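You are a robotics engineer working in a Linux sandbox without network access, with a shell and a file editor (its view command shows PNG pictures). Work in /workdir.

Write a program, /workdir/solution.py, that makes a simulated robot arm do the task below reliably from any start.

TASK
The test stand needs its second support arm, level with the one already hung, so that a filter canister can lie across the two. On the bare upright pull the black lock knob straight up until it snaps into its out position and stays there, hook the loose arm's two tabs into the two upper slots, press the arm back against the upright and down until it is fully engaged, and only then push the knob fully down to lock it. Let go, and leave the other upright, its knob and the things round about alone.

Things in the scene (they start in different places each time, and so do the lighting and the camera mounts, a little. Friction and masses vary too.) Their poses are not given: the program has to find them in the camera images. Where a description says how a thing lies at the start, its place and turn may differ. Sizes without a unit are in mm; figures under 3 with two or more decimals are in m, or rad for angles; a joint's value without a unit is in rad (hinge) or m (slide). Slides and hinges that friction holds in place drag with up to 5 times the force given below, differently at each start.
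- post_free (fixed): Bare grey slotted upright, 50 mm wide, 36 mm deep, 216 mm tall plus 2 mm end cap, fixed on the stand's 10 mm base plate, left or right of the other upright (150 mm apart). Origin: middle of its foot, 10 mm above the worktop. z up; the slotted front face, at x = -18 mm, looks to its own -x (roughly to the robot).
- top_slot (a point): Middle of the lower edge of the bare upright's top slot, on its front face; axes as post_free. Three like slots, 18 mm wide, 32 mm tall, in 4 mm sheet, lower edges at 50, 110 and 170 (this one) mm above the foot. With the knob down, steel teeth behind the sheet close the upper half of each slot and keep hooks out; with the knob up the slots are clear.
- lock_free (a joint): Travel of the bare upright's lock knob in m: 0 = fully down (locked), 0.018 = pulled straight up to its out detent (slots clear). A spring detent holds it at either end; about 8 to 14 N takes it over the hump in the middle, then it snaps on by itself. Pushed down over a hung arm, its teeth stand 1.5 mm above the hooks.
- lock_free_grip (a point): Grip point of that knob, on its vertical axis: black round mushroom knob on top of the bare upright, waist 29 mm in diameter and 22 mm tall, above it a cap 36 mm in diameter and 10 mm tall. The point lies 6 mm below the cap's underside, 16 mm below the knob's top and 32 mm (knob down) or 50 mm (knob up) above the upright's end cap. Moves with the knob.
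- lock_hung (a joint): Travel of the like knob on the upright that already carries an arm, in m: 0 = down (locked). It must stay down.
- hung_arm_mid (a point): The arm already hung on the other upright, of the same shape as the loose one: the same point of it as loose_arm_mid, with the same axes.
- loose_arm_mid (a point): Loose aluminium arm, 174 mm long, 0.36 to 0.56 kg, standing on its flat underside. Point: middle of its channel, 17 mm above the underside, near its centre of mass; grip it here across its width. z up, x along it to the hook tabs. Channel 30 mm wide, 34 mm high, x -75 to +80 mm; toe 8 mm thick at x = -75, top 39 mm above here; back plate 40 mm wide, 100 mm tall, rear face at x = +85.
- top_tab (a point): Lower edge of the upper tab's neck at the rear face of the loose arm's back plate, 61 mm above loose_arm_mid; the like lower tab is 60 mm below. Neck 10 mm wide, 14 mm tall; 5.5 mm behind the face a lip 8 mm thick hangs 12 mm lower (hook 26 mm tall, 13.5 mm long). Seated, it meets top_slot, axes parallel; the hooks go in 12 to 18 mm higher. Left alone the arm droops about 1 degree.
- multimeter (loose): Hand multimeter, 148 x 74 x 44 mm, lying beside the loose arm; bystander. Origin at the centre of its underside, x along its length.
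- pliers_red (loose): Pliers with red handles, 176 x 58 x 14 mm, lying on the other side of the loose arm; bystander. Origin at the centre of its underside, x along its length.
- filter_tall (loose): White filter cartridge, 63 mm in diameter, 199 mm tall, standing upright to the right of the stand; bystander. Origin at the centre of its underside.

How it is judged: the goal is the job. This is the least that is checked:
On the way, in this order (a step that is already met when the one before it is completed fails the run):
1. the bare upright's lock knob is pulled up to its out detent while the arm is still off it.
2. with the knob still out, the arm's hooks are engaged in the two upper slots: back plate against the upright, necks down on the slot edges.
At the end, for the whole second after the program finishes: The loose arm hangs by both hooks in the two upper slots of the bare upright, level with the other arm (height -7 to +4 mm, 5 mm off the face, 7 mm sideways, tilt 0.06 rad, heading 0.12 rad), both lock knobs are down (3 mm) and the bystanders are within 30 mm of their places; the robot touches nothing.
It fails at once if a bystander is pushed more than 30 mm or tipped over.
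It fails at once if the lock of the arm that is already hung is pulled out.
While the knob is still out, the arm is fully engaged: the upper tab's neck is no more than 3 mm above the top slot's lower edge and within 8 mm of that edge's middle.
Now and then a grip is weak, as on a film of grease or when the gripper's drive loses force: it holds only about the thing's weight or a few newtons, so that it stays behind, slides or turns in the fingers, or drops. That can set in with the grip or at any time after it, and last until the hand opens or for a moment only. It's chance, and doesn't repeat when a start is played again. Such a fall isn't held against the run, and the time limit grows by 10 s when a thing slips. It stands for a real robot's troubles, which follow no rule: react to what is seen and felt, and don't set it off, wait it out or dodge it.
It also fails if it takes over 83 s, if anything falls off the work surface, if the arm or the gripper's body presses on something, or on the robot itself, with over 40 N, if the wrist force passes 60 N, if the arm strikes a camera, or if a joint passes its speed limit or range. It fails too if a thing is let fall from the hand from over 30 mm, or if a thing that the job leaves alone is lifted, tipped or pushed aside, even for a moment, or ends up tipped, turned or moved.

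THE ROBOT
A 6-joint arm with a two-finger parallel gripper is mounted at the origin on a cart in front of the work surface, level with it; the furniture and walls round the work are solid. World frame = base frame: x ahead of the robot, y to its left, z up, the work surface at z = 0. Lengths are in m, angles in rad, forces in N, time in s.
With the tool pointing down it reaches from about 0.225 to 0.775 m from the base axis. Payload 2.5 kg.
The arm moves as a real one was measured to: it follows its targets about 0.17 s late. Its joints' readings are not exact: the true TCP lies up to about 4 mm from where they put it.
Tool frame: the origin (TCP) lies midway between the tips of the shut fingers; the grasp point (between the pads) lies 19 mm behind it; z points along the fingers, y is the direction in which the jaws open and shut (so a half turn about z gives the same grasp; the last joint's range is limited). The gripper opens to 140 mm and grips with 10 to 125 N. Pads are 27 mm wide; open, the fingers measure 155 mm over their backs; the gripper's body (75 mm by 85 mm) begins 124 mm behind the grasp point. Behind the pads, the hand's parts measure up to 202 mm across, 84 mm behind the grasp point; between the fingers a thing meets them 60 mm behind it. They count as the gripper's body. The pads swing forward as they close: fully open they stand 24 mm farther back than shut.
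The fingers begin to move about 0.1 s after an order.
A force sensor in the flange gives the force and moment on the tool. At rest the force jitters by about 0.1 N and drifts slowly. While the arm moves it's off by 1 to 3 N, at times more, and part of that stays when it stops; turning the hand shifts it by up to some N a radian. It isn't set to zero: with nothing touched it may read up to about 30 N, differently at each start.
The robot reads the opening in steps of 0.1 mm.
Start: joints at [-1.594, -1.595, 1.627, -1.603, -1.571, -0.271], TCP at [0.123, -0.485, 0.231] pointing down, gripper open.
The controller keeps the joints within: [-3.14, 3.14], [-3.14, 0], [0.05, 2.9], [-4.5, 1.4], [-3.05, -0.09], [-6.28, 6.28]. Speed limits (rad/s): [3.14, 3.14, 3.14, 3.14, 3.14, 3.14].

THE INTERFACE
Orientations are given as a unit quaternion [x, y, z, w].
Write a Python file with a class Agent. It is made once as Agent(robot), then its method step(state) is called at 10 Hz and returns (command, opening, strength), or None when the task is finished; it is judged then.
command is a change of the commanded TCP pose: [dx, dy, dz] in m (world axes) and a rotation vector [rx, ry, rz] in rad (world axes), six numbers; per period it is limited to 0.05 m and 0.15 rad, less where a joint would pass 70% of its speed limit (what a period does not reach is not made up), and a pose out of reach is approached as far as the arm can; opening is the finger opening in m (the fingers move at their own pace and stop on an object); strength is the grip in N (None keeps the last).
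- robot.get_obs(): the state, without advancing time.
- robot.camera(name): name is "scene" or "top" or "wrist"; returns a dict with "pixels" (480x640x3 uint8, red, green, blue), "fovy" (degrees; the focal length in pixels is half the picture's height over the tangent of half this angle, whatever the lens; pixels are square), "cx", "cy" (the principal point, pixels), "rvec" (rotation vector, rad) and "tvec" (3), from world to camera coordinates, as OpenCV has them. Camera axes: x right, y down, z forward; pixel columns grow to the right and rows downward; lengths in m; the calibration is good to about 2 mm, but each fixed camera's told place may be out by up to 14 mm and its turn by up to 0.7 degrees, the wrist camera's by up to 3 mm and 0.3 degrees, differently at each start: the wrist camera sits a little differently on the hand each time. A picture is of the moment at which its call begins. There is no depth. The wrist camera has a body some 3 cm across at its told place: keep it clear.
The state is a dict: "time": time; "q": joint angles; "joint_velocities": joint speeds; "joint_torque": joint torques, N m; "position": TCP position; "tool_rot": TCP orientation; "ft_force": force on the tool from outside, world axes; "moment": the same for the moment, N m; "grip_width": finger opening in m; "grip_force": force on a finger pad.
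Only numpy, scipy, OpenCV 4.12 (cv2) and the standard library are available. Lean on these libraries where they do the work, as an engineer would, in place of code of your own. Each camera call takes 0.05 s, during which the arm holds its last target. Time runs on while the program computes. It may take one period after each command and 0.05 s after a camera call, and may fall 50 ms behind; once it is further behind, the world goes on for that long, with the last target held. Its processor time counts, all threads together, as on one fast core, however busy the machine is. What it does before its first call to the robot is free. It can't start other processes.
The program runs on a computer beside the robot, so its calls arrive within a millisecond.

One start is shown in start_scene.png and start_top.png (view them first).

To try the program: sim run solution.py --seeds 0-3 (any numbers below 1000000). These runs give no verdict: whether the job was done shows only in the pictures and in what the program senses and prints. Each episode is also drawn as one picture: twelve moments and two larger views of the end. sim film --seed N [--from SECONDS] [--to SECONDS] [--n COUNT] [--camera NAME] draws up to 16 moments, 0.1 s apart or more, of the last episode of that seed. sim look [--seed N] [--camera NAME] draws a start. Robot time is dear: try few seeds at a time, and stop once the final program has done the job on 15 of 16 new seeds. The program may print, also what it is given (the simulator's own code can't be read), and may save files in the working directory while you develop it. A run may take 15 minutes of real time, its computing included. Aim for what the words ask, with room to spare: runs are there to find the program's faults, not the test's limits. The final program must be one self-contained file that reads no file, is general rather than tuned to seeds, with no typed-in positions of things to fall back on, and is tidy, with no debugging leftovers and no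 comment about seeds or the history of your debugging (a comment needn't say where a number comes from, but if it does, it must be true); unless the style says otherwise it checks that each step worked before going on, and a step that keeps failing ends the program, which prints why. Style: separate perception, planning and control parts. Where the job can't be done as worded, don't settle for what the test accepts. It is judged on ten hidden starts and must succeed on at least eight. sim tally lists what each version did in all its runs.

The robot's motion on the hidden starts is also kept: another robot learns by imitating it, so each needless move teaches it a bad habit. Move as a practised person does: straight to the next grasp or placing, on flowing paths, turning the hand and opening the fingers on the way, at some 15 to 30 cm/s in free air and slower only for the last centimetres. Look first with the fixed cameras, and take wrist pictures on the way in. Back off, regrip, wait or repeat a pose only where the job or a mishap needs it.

View /workdir/start_scene.png

View /workdir/start_top.png

```bash
cd /workdir; ls -la; sim --help; sim run --help; sim look --help; sim film --help; nproc; python -V
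```

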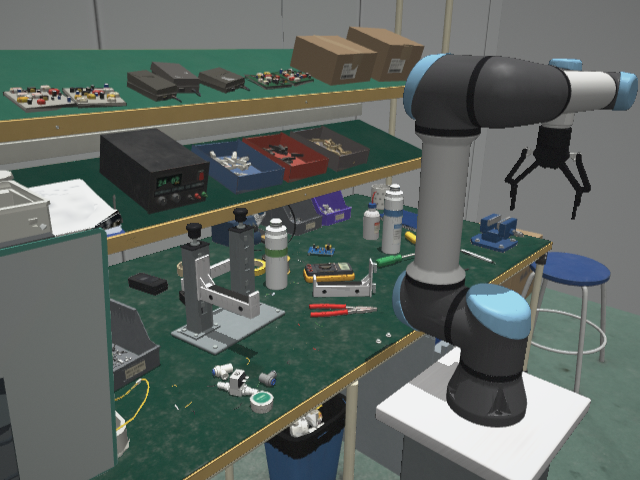

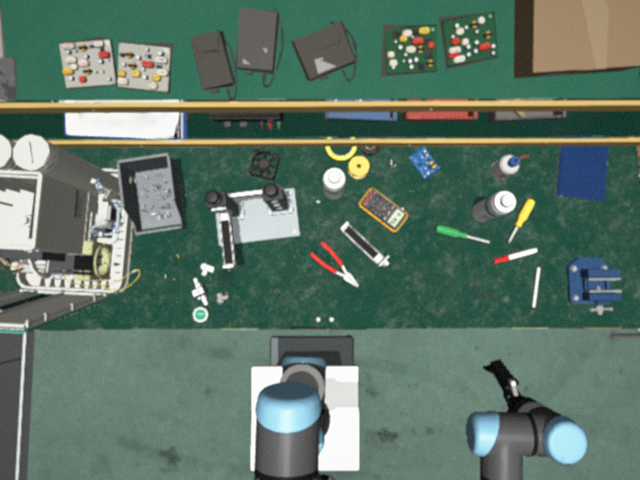

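```text
total 932
drwxr-xr-x  3 agent agent   4096 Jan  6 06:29 .
drwxr-xr-x 23 root  root    4096 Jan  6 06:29 ..
drwxr-xr-x  2 agent agent   4096 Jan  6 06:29 pics
-rw-r--r--  1 agent agent 410444 Jan  1  1970 start_scene.png
-rw-r--r--  1 agent agent 524304 Jan  1  1970 start_top.png
usage: sim [-h] {run,look,film,tally} ...

positional arguments:
  {run,look,film,tally}

options:
  -h, --help            show this help message and exit
usage: sim run [-h] [--seeds SEEDS] [--film] program

positional arguments:
  program

options:
  -h, --help     show this help message and exit
  --seeds SEEDS
  --film
usage: sim look [-h] [--seed SEED] [--camera CAMERA]

options:
  -h, --help       show this help message and exit
  --seed SEED
  --camera CAMERA
usage: sim film [-h] [--seed SEED] [--from START] [--to STOP] [--n N]
                [--camera CAMERA]

options:
  -h, --help       show this help message and exit
  --seed SEED
  --from START
  --to STOP
  --n N
  --camera CAMERA
4
Python 3.13.15
```

```bash
cd /workdir; for s in 0 1 2 3; do for c in scene top wrist; do sim look --seed $s --camera $c; done; done; ls pics; sim tally; python -c "import matplotlib; print(matplotlib.__version__)"; pip list 2>/dev/null
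```

```text
picture: /workdir/pics/look_1.png
picture: /workdir/pics/look_2.png
picture: /workdir/pics/look_3.png
picture: /workdir/pics/look_4.png
picture: /workdir/pics/look_5.png
picture: /workdir/pics/look_6.png
picture: /workdir/pics/look_7.png
picture: /workdir/pics/look_8.png
picture: /workdir/pics/look_9.png
picture: /workdir/pics/look_10.png
picture: /workdir/pics/look_11.png
picture: /workdir/pics/look_12.png
look_1.png
look_10.png
look_11.png
look_12.png
look_2.png
look_3.png
look_4.png
look_5.png
look_6.png
look_7.png
look_8.png
look_9.png
no runs yet
Traceback (most recent call last):
  File "<string>", line 1, in <module>
    import matplotlib; print(matplotlib.__version__)
    ^^^^^^^^^^^^^^^^^
ModuleNotFoundError: No module named 'matplotlib'
```

```bash
cd /workdir; python -c "
import cv2,numpy as np
im=[cv2.imread(f'pics/look_{i}.png') for i in range(1,13)]
print([i.shape for i in im])
cv2.imwrite('a.png',np.vstack([np.hstack(im[3*k:3*k+3]) for k in range(2)]))
cv2.imwrite('b.png',np.vstack([np.hstack(im[3*k:3*k+3]) for k in range(2,4)]))
"
```

View /workdir/a.png

View /workdir/b.png

```text
[(480, 640, 3), (480, 640, 3), (480, 640, 3), (480, 640, 3), (480, 640, 3), (480, 640, 3), (480, 640, 3), (480, 640, 3), (480, 640, 3), (480, 640, 3), (480, 640, 3), (480, 640, 3)]
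```

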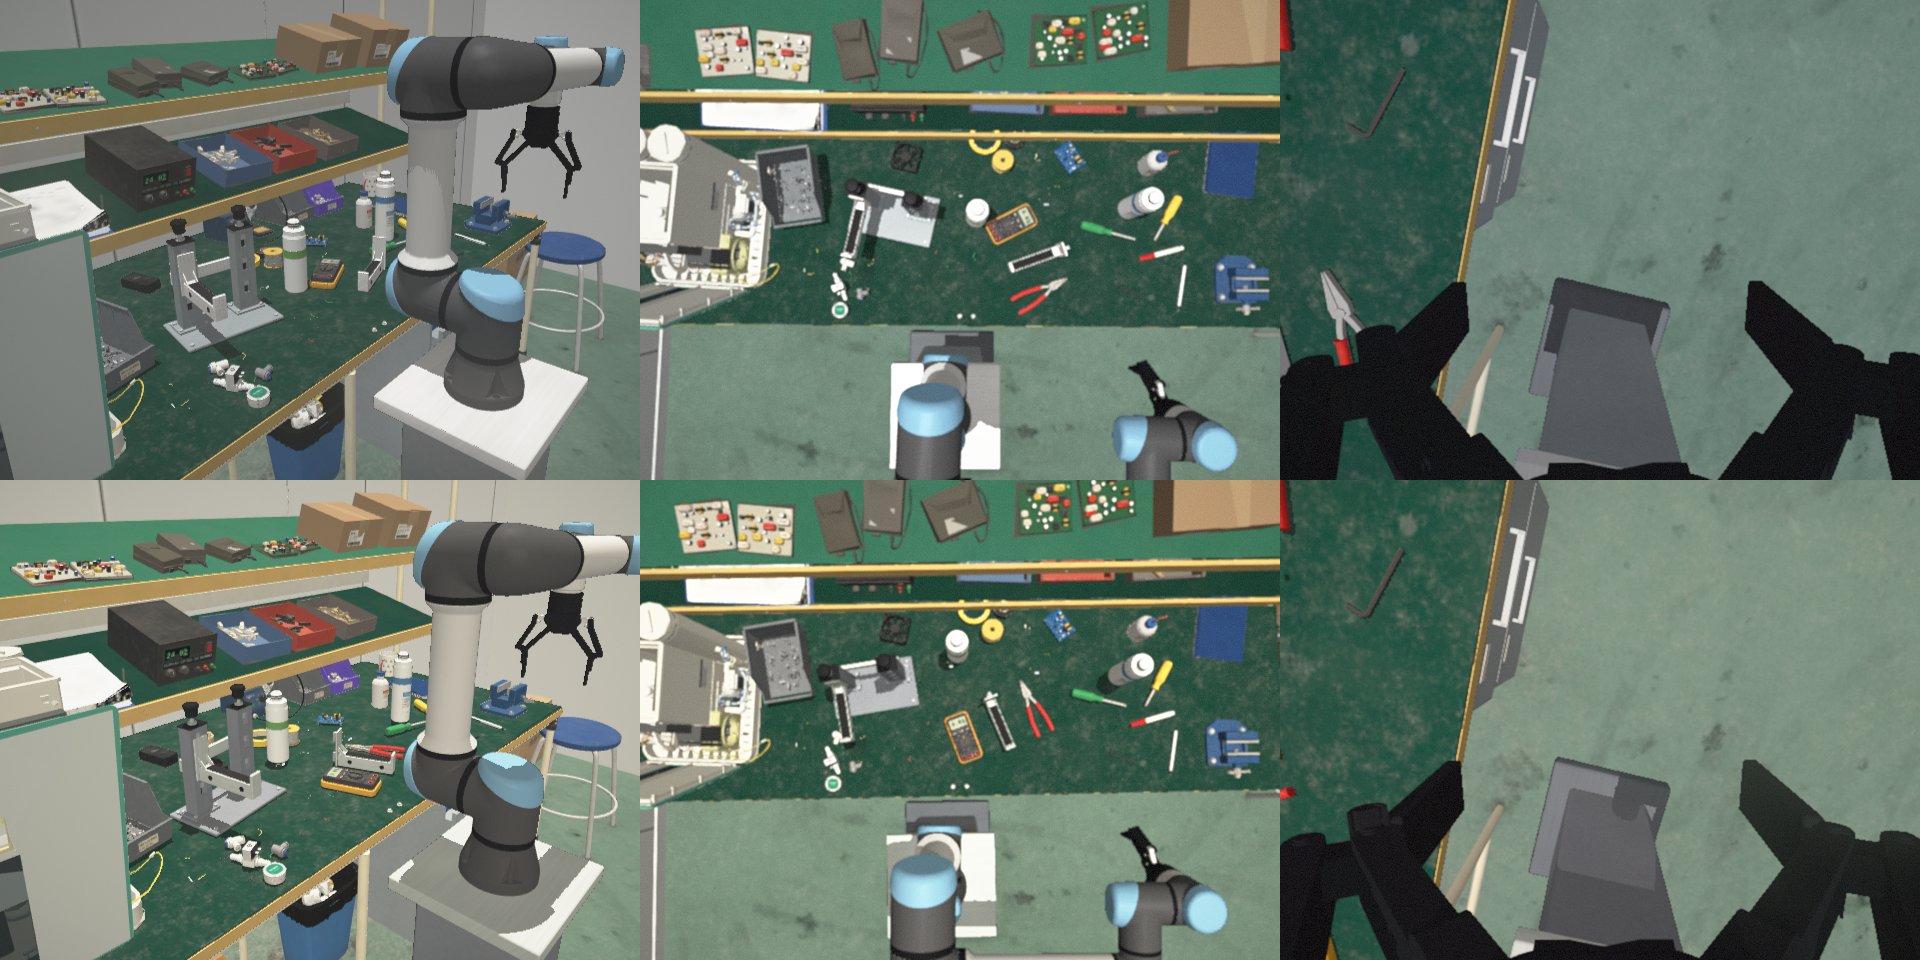

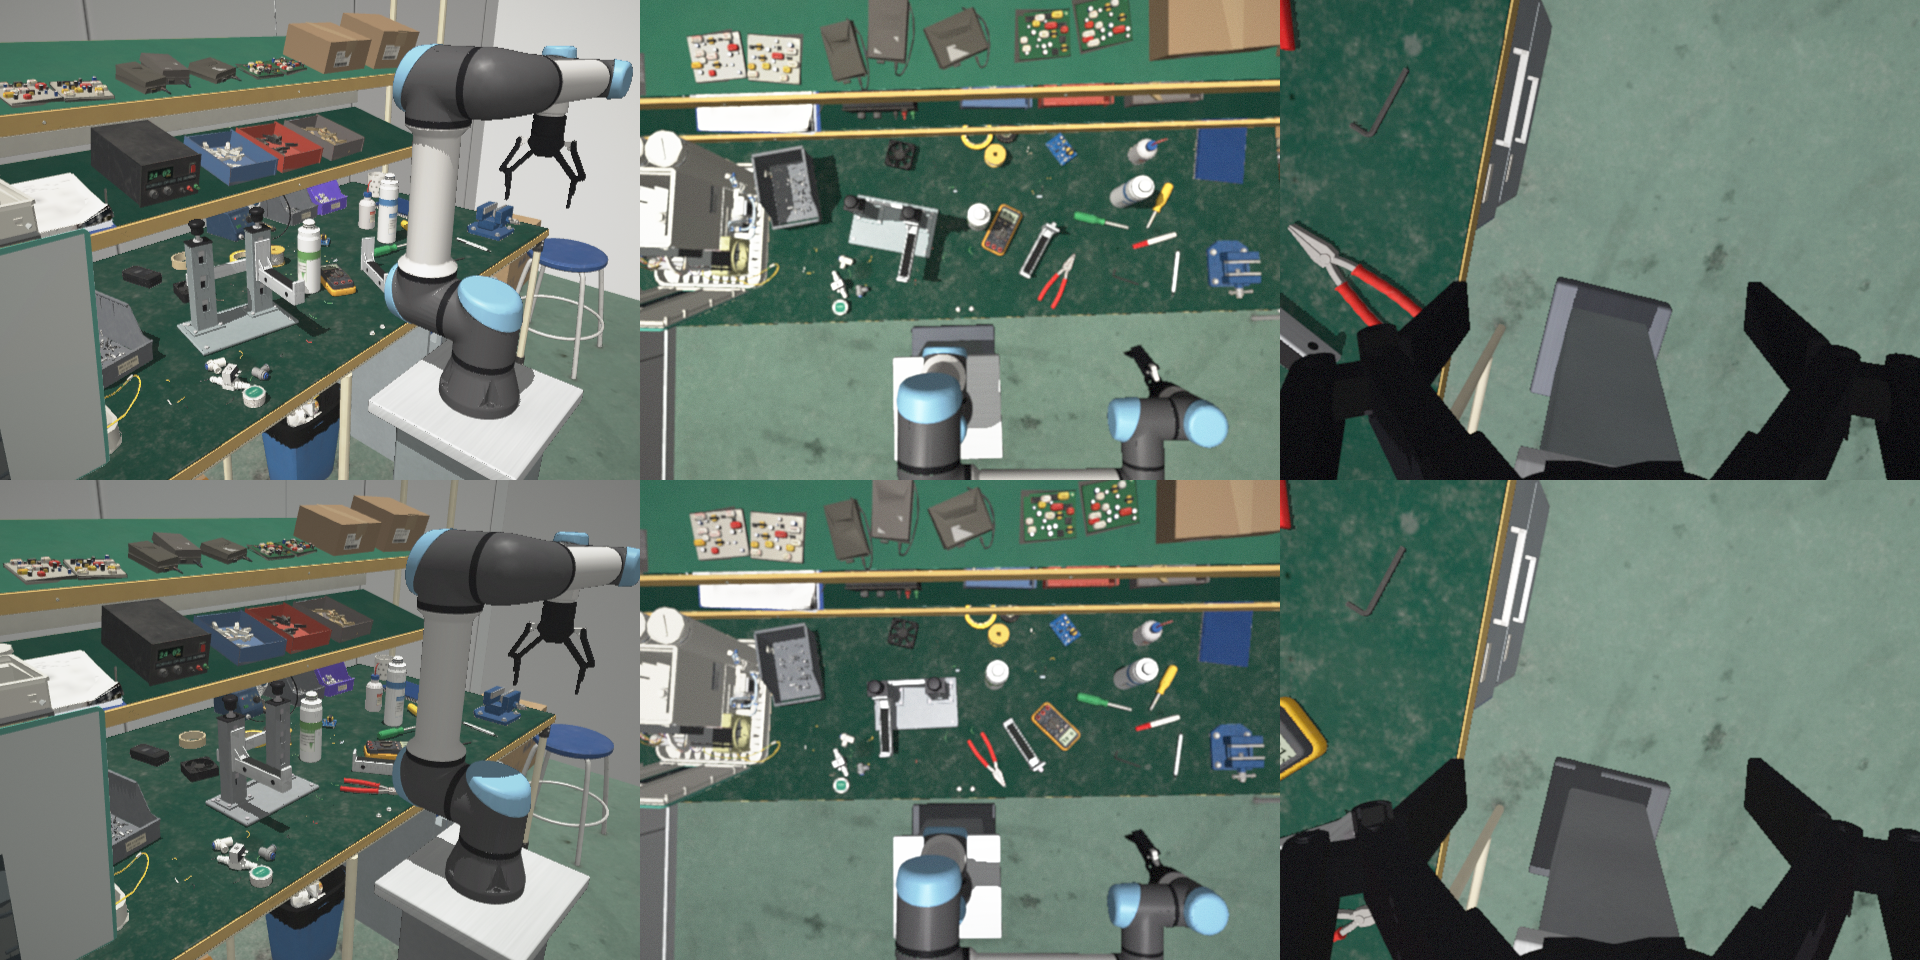

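```bash
cd /workdir; mkdir -p data dev; cat > dev/cap.py <<'E'
import pickle,os,glob,numpy as np
class Agent:
    def __init__(s,r):
        d={n:r.camera(n) for n in("scene","top","wrist")}
        d['state']=r.get_obs()
        import time,hashlib
        pickle.dump(d,open(f'/workdir/data/start_{time.time_ns()}.pkl','wb'))
        np.set_printoptions(precision=4,suppress=True,linewidth=200)
        for n in("scene","top","wrist"): print(n,{k:v for k,v in d[n].items() if k!='pixels'})
        print(d['state'])
    def step(s,st): return None
E
time sim run dev/cap.py --seeds 0-1; ls data
```

```text
seed 0: ran (1.45 s)
  peaks (forces smoothed over 0.04 s; joint_speed as a share of its limit): {'wrist_N': 0.03, 'joint_speed': 0.0}
  printed:
    scene {'fovy': 46.73704793997432, 'cx': 318.44896947195673, 'cy': 239.25799113254126, 'rvec': array([ 0.7855, -2.1693,  1.4549]), 'tvec': array([0.3096, 0.2826, 1.0926])}
    top {'fovy': 51.42860439824466, 'cx': 326.3885832606484, 'cy': 233.24231590916213, 'rvec': array([ 2.1794, -2.1859,  0.0853]), 'tvec': array([-0.0568,  0.5411,  1.4635])}
    wrist {'fovy': 59.49973906696186, 'cx': 320.0188682356414, 'cy': 245.00801236384368, 'rvec': array([-0.3822,  3.0687,  0.3582]), 'tvec': array([0.0033, 0.4562, 0.5751])}
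    {'time': 0.15, 'q': array([-1.5943, -1.5945,  1.6272, -1.6035, -1.5708, -0.2713]), 'joint_velocities': array([ 0.0005,  0.    ,  0.0003,  0.0002, -0.0002,  0.0005]), 'joint_torque': array([  0.0653, -22.7534, -23.7086,  -2.6532,   0.0026,  -0.0285]), 'position': array([ 0.1226, -0.4847,  0.2312]), 'tool_rot': array([ 0.7891, -0.6143, -0.    ,  0.    ]), 'ft_force': array([ 3.2047,  5.7821, -9.5246]), 'moment': array([ 0.1981, -0.0308,  0.0577]), 'grip_force': 0.0, 'grip_width': 0.14003000000000002}
seed 1: ran (1.45 s)
  peaks (forces smoothed over 0.04 s; joint_speed as a share of its limit): {'wrist_N': 0.03, 'joint_speed': 0.0}
  printed:
    scene {'fovy': 46.73704793997432, 'cx': 318.44896947195673, 'cy': 239.25799113254126, 'rvec': array([ 0.8354, -2.1449,  1.4521]), 'tvec': array([0.3589, 0.2884, 1.0833])}
    top {'fovy': 51.42860439824466, 'cx': 326.3885832606484, 'cy': 233.24231590916213, 'rvec': array([ 2.1736, -2.2153,  0.0594]), 'tvec': array([-0.0565,  0.4968,  1.4655])}
    wrist {'fovy': 59.49973906696186, 'cx': 320.0188682356414, 'cy': 245.00801236384368, 'rvec': array([-0.3822,  3.0687,  0.3582]), 'tvec': array([0.0033, 0.4562, 0.5751])}
    {'time': 0.15, 'q': array([-1.5943, -1.5945,  1.6272, -1.6035, -1.5708, -0.2713]), 'joint_velocities': array([ 0.0002,  0.0008, -0.0003,  0.    , -0.0002, -0.0004]), 'joint_torque': array([ -0.0244, -22.7885, -23.6991,  -2.7227,   0.0043,  -0.0014]), 'position': array([ 0.1226, -0.4847,  0.2312]), 'tool_rot': array([ 0.7891, -0.6143, -0.    ,  0.    ]), 'ft_force': array([ 0.8307, -5.811 , -2.4384]), 'moment': array([ 0.0212, -0.0083,  0.0238]), 'grip_force': 0.0, 'grip_width': 0.14003000000000002}
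2 run
start_1799217053753427263.pkl
start_1799217053770023924.pkl

real	0m3.870s
user	0m0.030s
sys	0m0.004s
```

```bash
cd /workdir; rm data/*; for s in $(seq 0 23); do sim run dev/cap.py --seeds $s >/dev/null; mv data/start_*.pkl data/s$s.pkl; done; cat > dev/u.py <<'E'
import pickle,numpy as np,cv2
from scipy.spatial.transform import Rotation as Ro
np.set_printoptions(precision=4,suppress=True,linewidth=200)
def load(s): return pickle.load(open(f'/workdir/data/s{s}.pkl','rb'))
def K(c):
    f=240/np.tan(np.radians(c['fovy'])/2); return np.array([[f,0,c['cx']],[0,f,c['cy']],[0,0,1]])
def Rc(c): return Ro.from_rotvec(c['rvec']).as_matrix()
def pos(c): return -Rc(c).T@c['tvec']
def proj(c,P):
    q=(np.asarray(P)@Rc(c).T+c['tvec'])@K(c).T; return q[...,:2]/q[...,2:]
def ray(c,uv): return Rc(c).T@np.linalg.inv(K(c))@np.array([uv[0],uv[1],1.])
def onz(c,uv,z):
    d=ray(c,uv);o=pos(c);return o+d*(z-o[2])/d[2]
def bgr(c): return c['pixels'][...,::-1].copy()
E
cd dev; python -c "
from u import *
d=load(0)
for n in('scene','top','wrist'): print(n,pos(d[n]),K(d[n])[0,0]);print(Rc(d[n]))
st=d['state'];Rt=Ro.from_quat(st['tool_rot']).as_matrix()
print(Rt);print('cam in tool',Rt.T@(pos(d['wrist'])-st['position']));print(Rt.T@Rc(d['wrist']).T)
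t=[cv2.resize(bgr(load(s)['top'])[130:330,180:460],None,fx=1.7,fy=1.7,interpolation=cv2.INTER_CUBIC) for s in range(24)]
cv2.imwrite('../a.png',np.vstack([np.hstack(t[4*k:4*k+4]) for k in range(6)]))
t=[cv2.resize(bgr(load(s)['scene'])[180:380,140:420],None,fx=3.2,fy=3.2,interpolation=cv2.INTER_CUBIC) for s in range(4)]
cv2.imwrite('../b.png',np.vstack([np.hstack(t[2*k:2*k+2]) for k in range(2)]))
"
```

View /workdir/a.png

View /workdir/b.png

```text
scene [-0.3735  0.8799  0.6752] 555.4442582588954
[[-0.7566 -0.6533 -0.0257]
 [-0.2242  0.2962 -0.9285]
 [ 0.6142 -0.6967 -0.3705]]
top [ 0.4267 -0.0567  1.5008] 498.36476837996076
[[-0.003  -1.      0.001 ]
 [-0.997   0.0029 -0.0769]
 [ 0.0769 -0.0012 -0.997 ]]
wrist [ 0.1445 -0.558   0.4546] 419.9151283079012
[[-0.9695 -0.2453 -0.0002]
 [-0.2387  0.9434  0.2303]
 [-0.0563  0.2233 -0.9731]]
[[ 0.2453 -0.9695 -0.    ]
 [-0.9695 -0.2453 -0.    ]
 [ 0.      0.     -1.    ]]
cam in tool [ 0.0764 -0.0032 -0.2234]
[[ 0.     -0.9731 -0.2303]
 [ 1.      0.0001 -0.0002]
 [ 0.0002 -0.2303  0.9731]]
```

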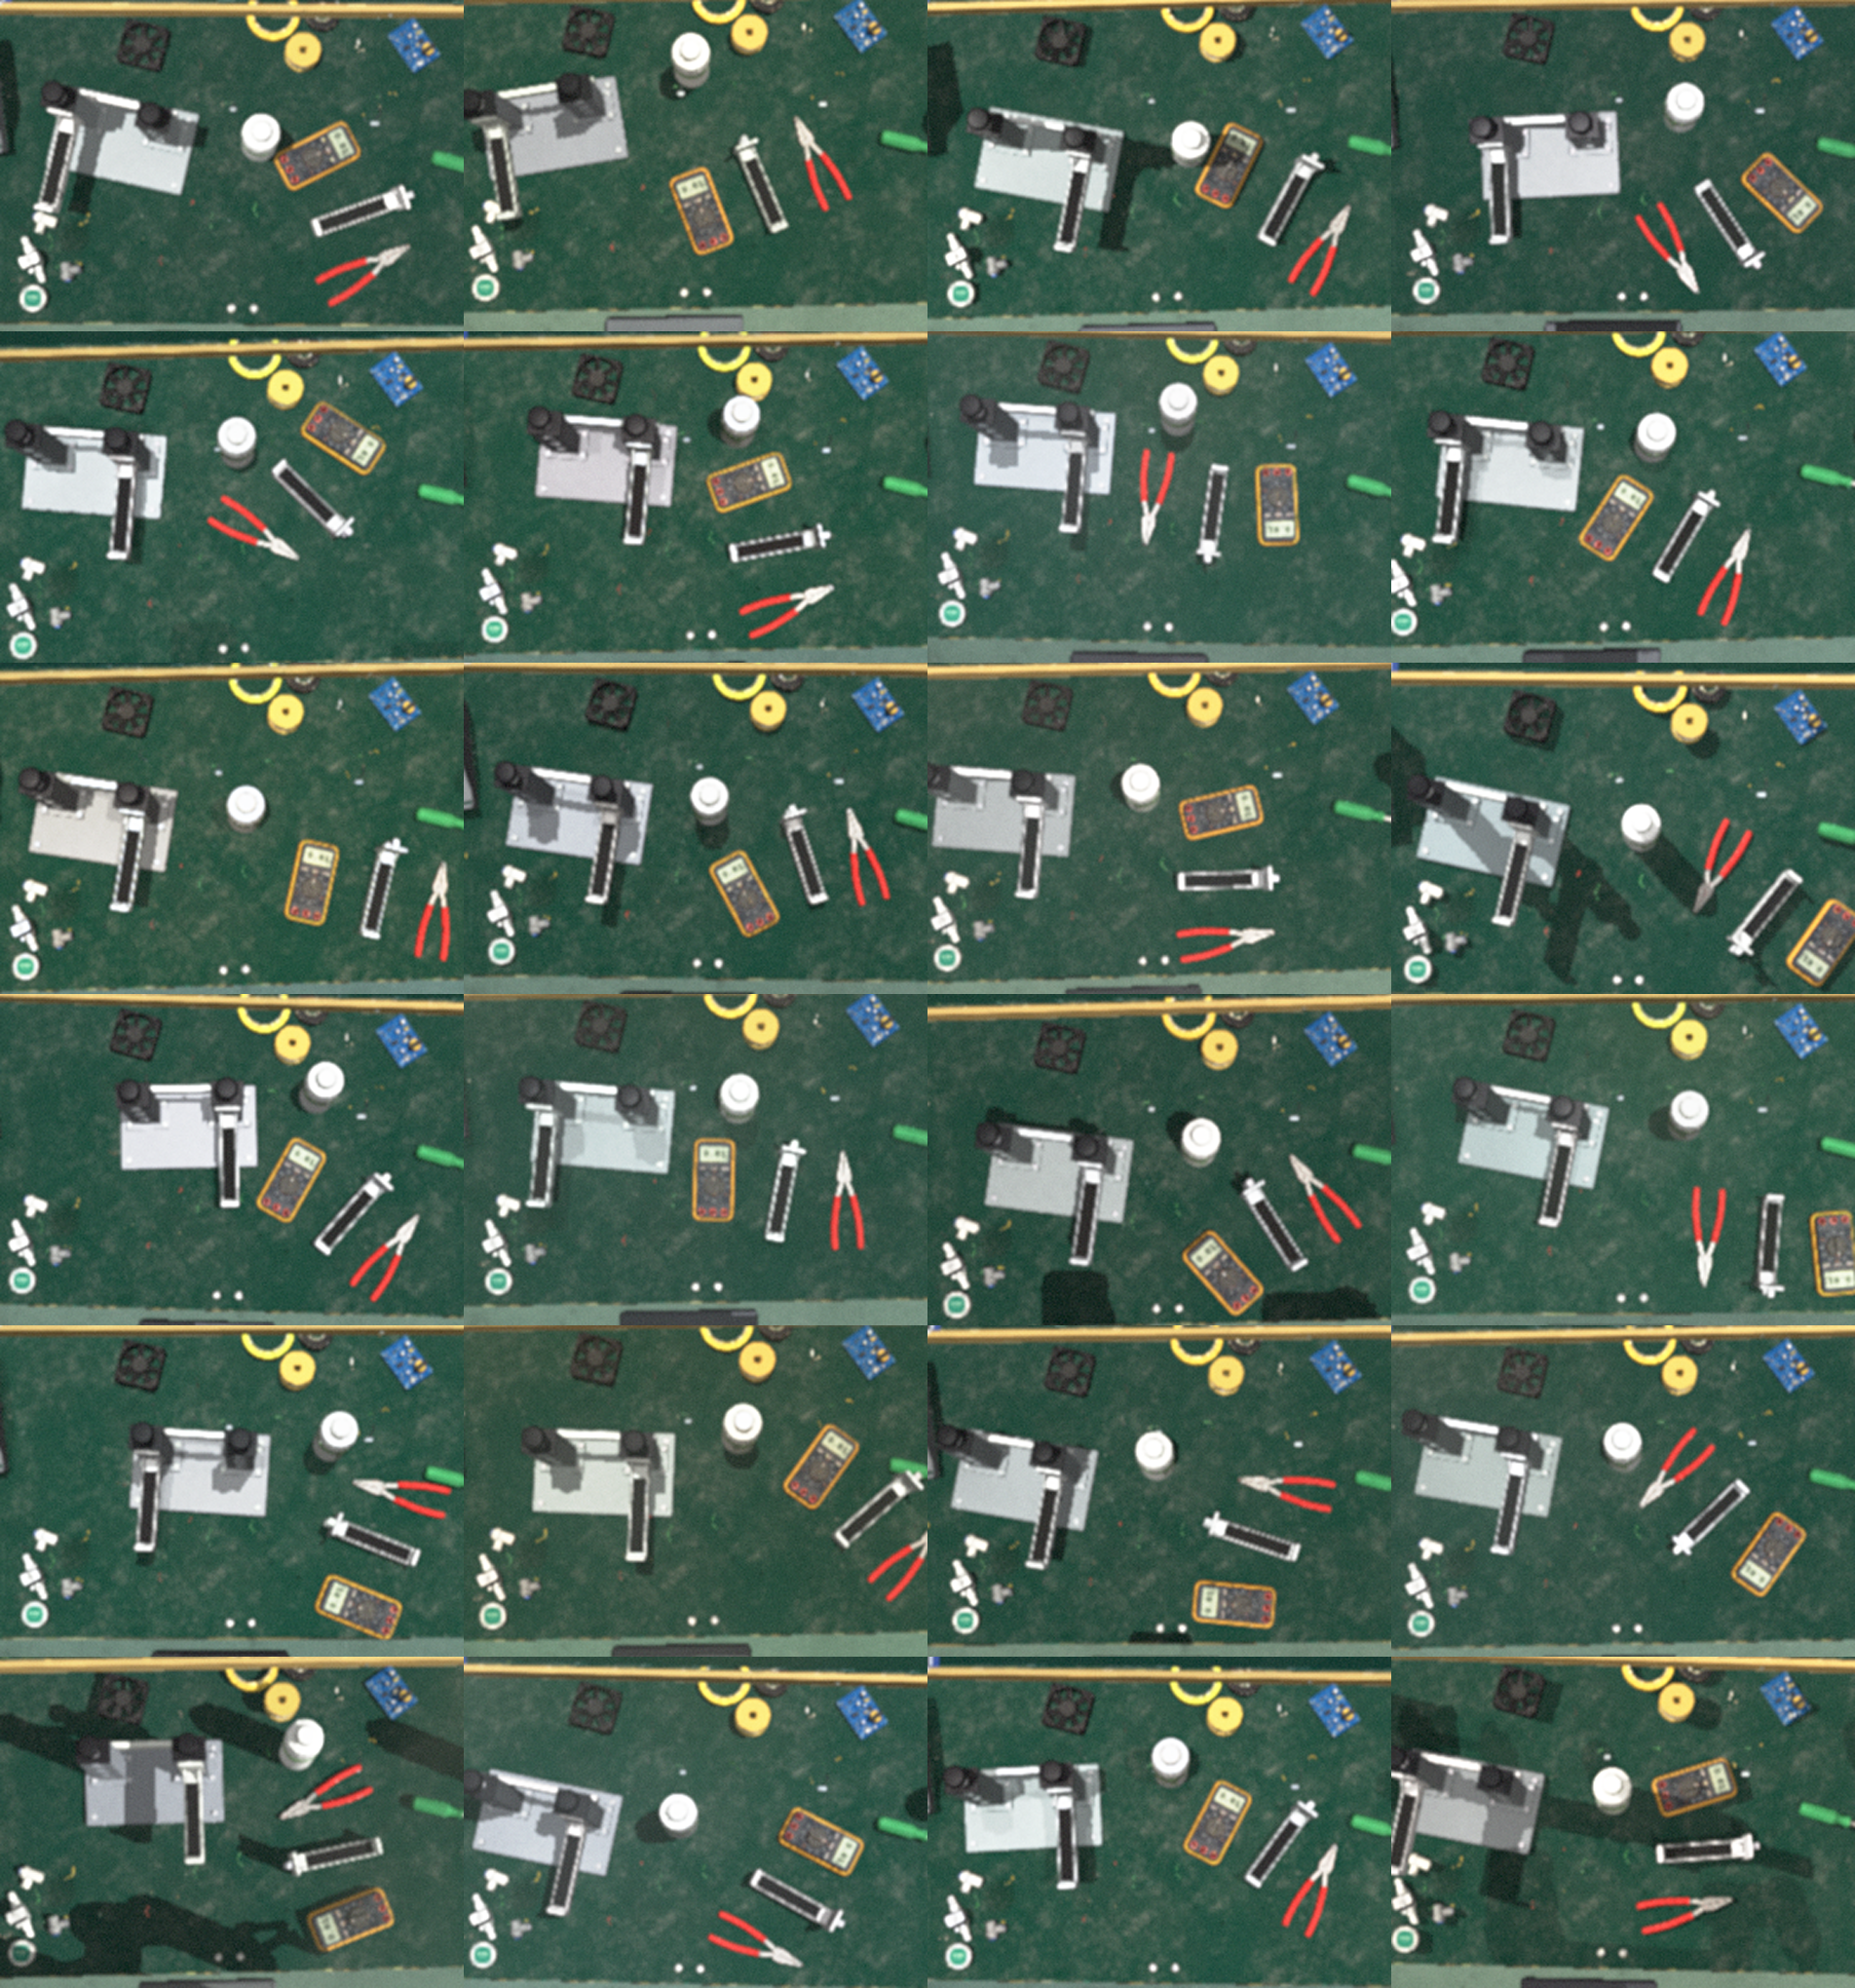

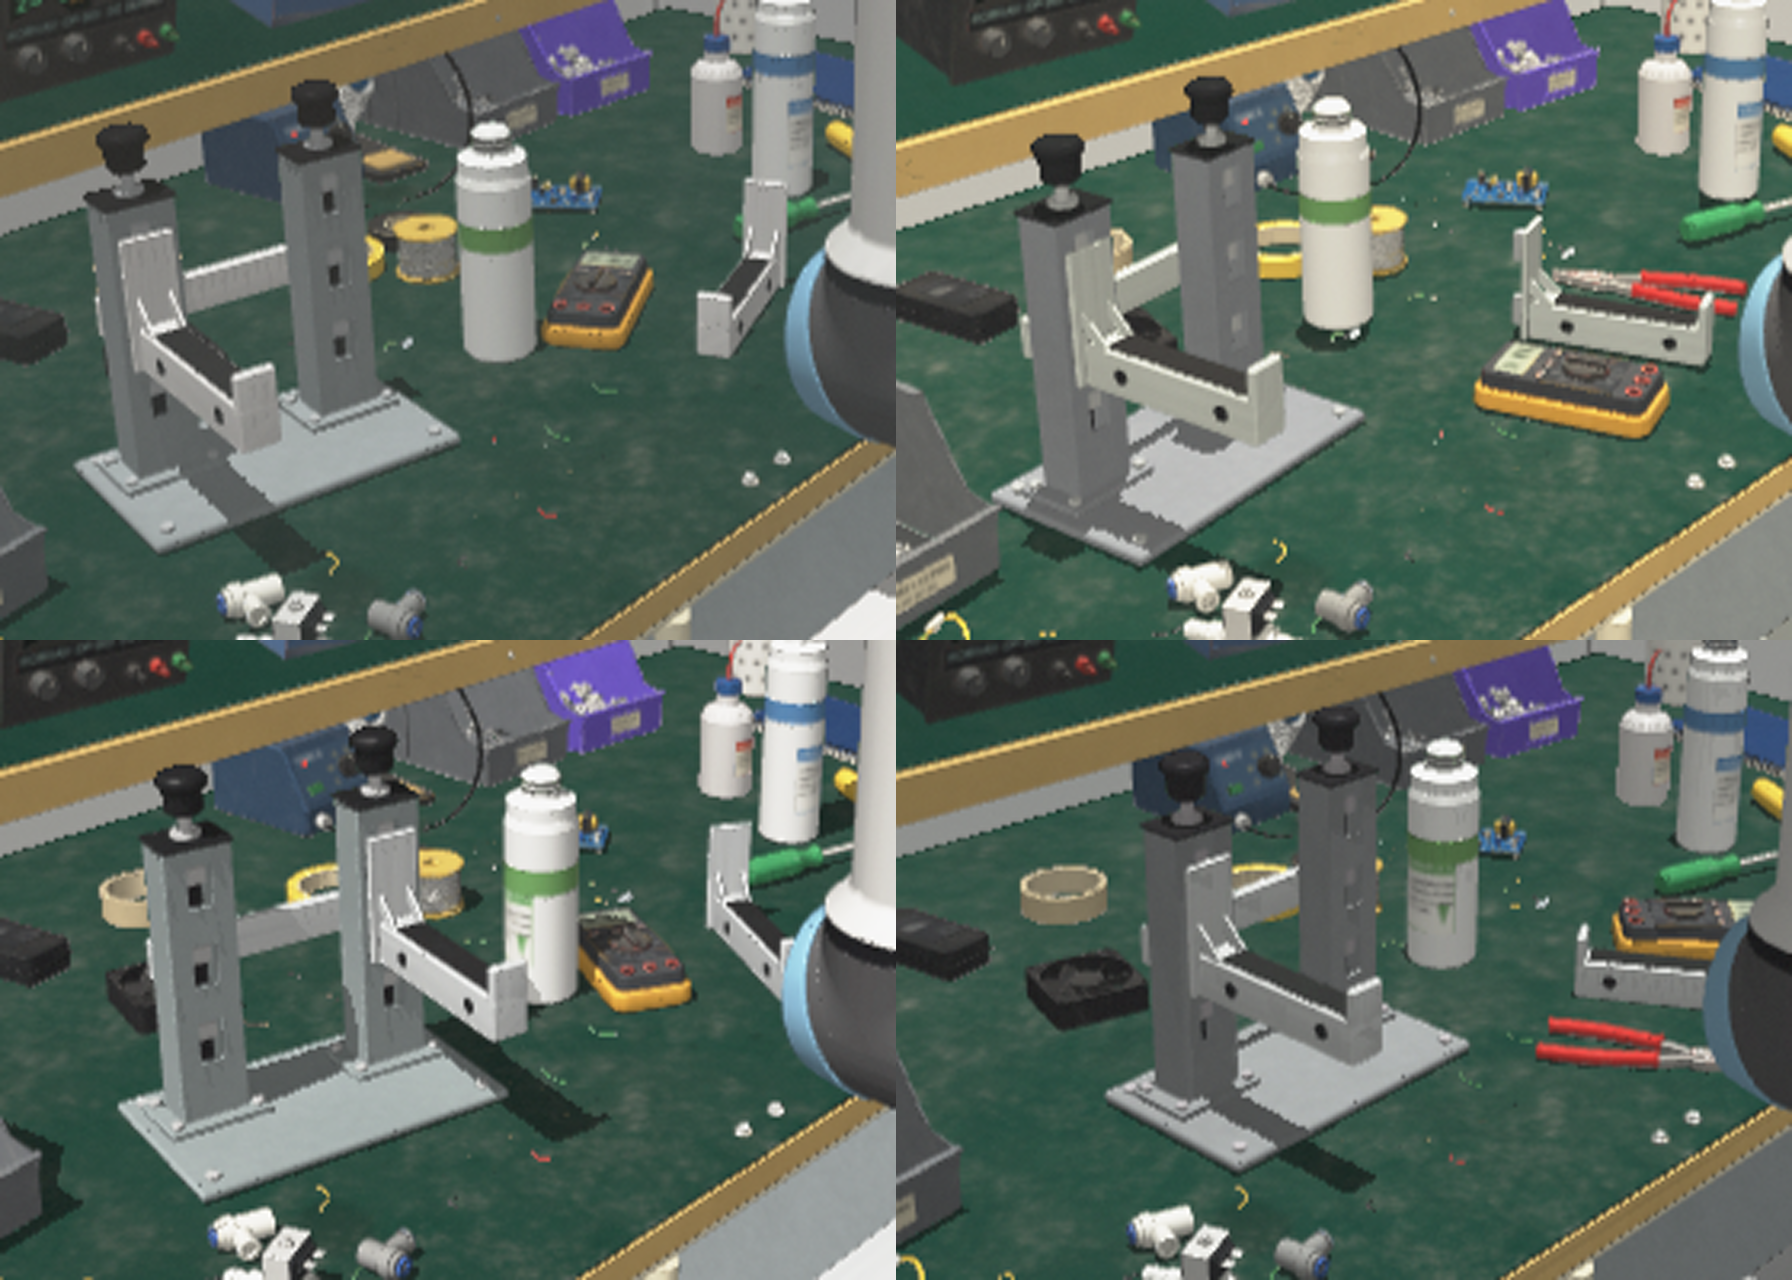

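```bash
cd /workdir/dev; python -c "
from u import *
d=load(0);T=d['top'];S=d['scene']
# shelf edges: intersect plane through top-cam line with scene ray
def edge(t1,t2,s):
    n=np.cross(ray(T,t1),ray(T,t2));o=pos(S);r=ray(S,s)
    return o+r*(n@(pos(T)-o))/(n@r)
print('upper',edge((100,97),(500,100),(100,117)),edge((100,97),(500,100),(300,88)))
print('lower',edge((100,133),(500,137),(120,232)),edge((100,133),(500,137),(300,187)))
print('knobs',onz(T,(215,187),.276),onz(T,(272,199),.276))
print('arm',onz(T,(398,258),.034), 'filter',onz(T,(337,210),.2))
print('edge',onz(T,(300,324),0),'box',onz(T,(186,222),.1),onz(T,(130,280),.3), 'bottle',onz(T,(512,195),.2))
cv2.imwrite('../a.png',cv2.resize(bgr(T),None,fx=2.5,fy=2.5,interpolation=cv2.INTER_CUBIC))
"
```

View /workdir/a.png

```text
upper [0.7898 0.2687 0.4863] [ 0.7847 -0.3698  0.482 ]
lower [0.7875 0.2687 0.2184] [ 0.7907 -0.3592  0.1775]
knobs [0.6372 0.218  0.276 ] [0.6067 0.0764 0.276 ]
arm [ 0.4663 -0.2688  0.034 ] filter [ 0.5883 -0.0863  0.2   ]
edge [0.2716 0.021  0.    ] box [0.5678 0.3379 0.1   ] [0.4083 0.4133 0.3   ] bottle [ 0.6267 -0.5475  0.2   ]
```

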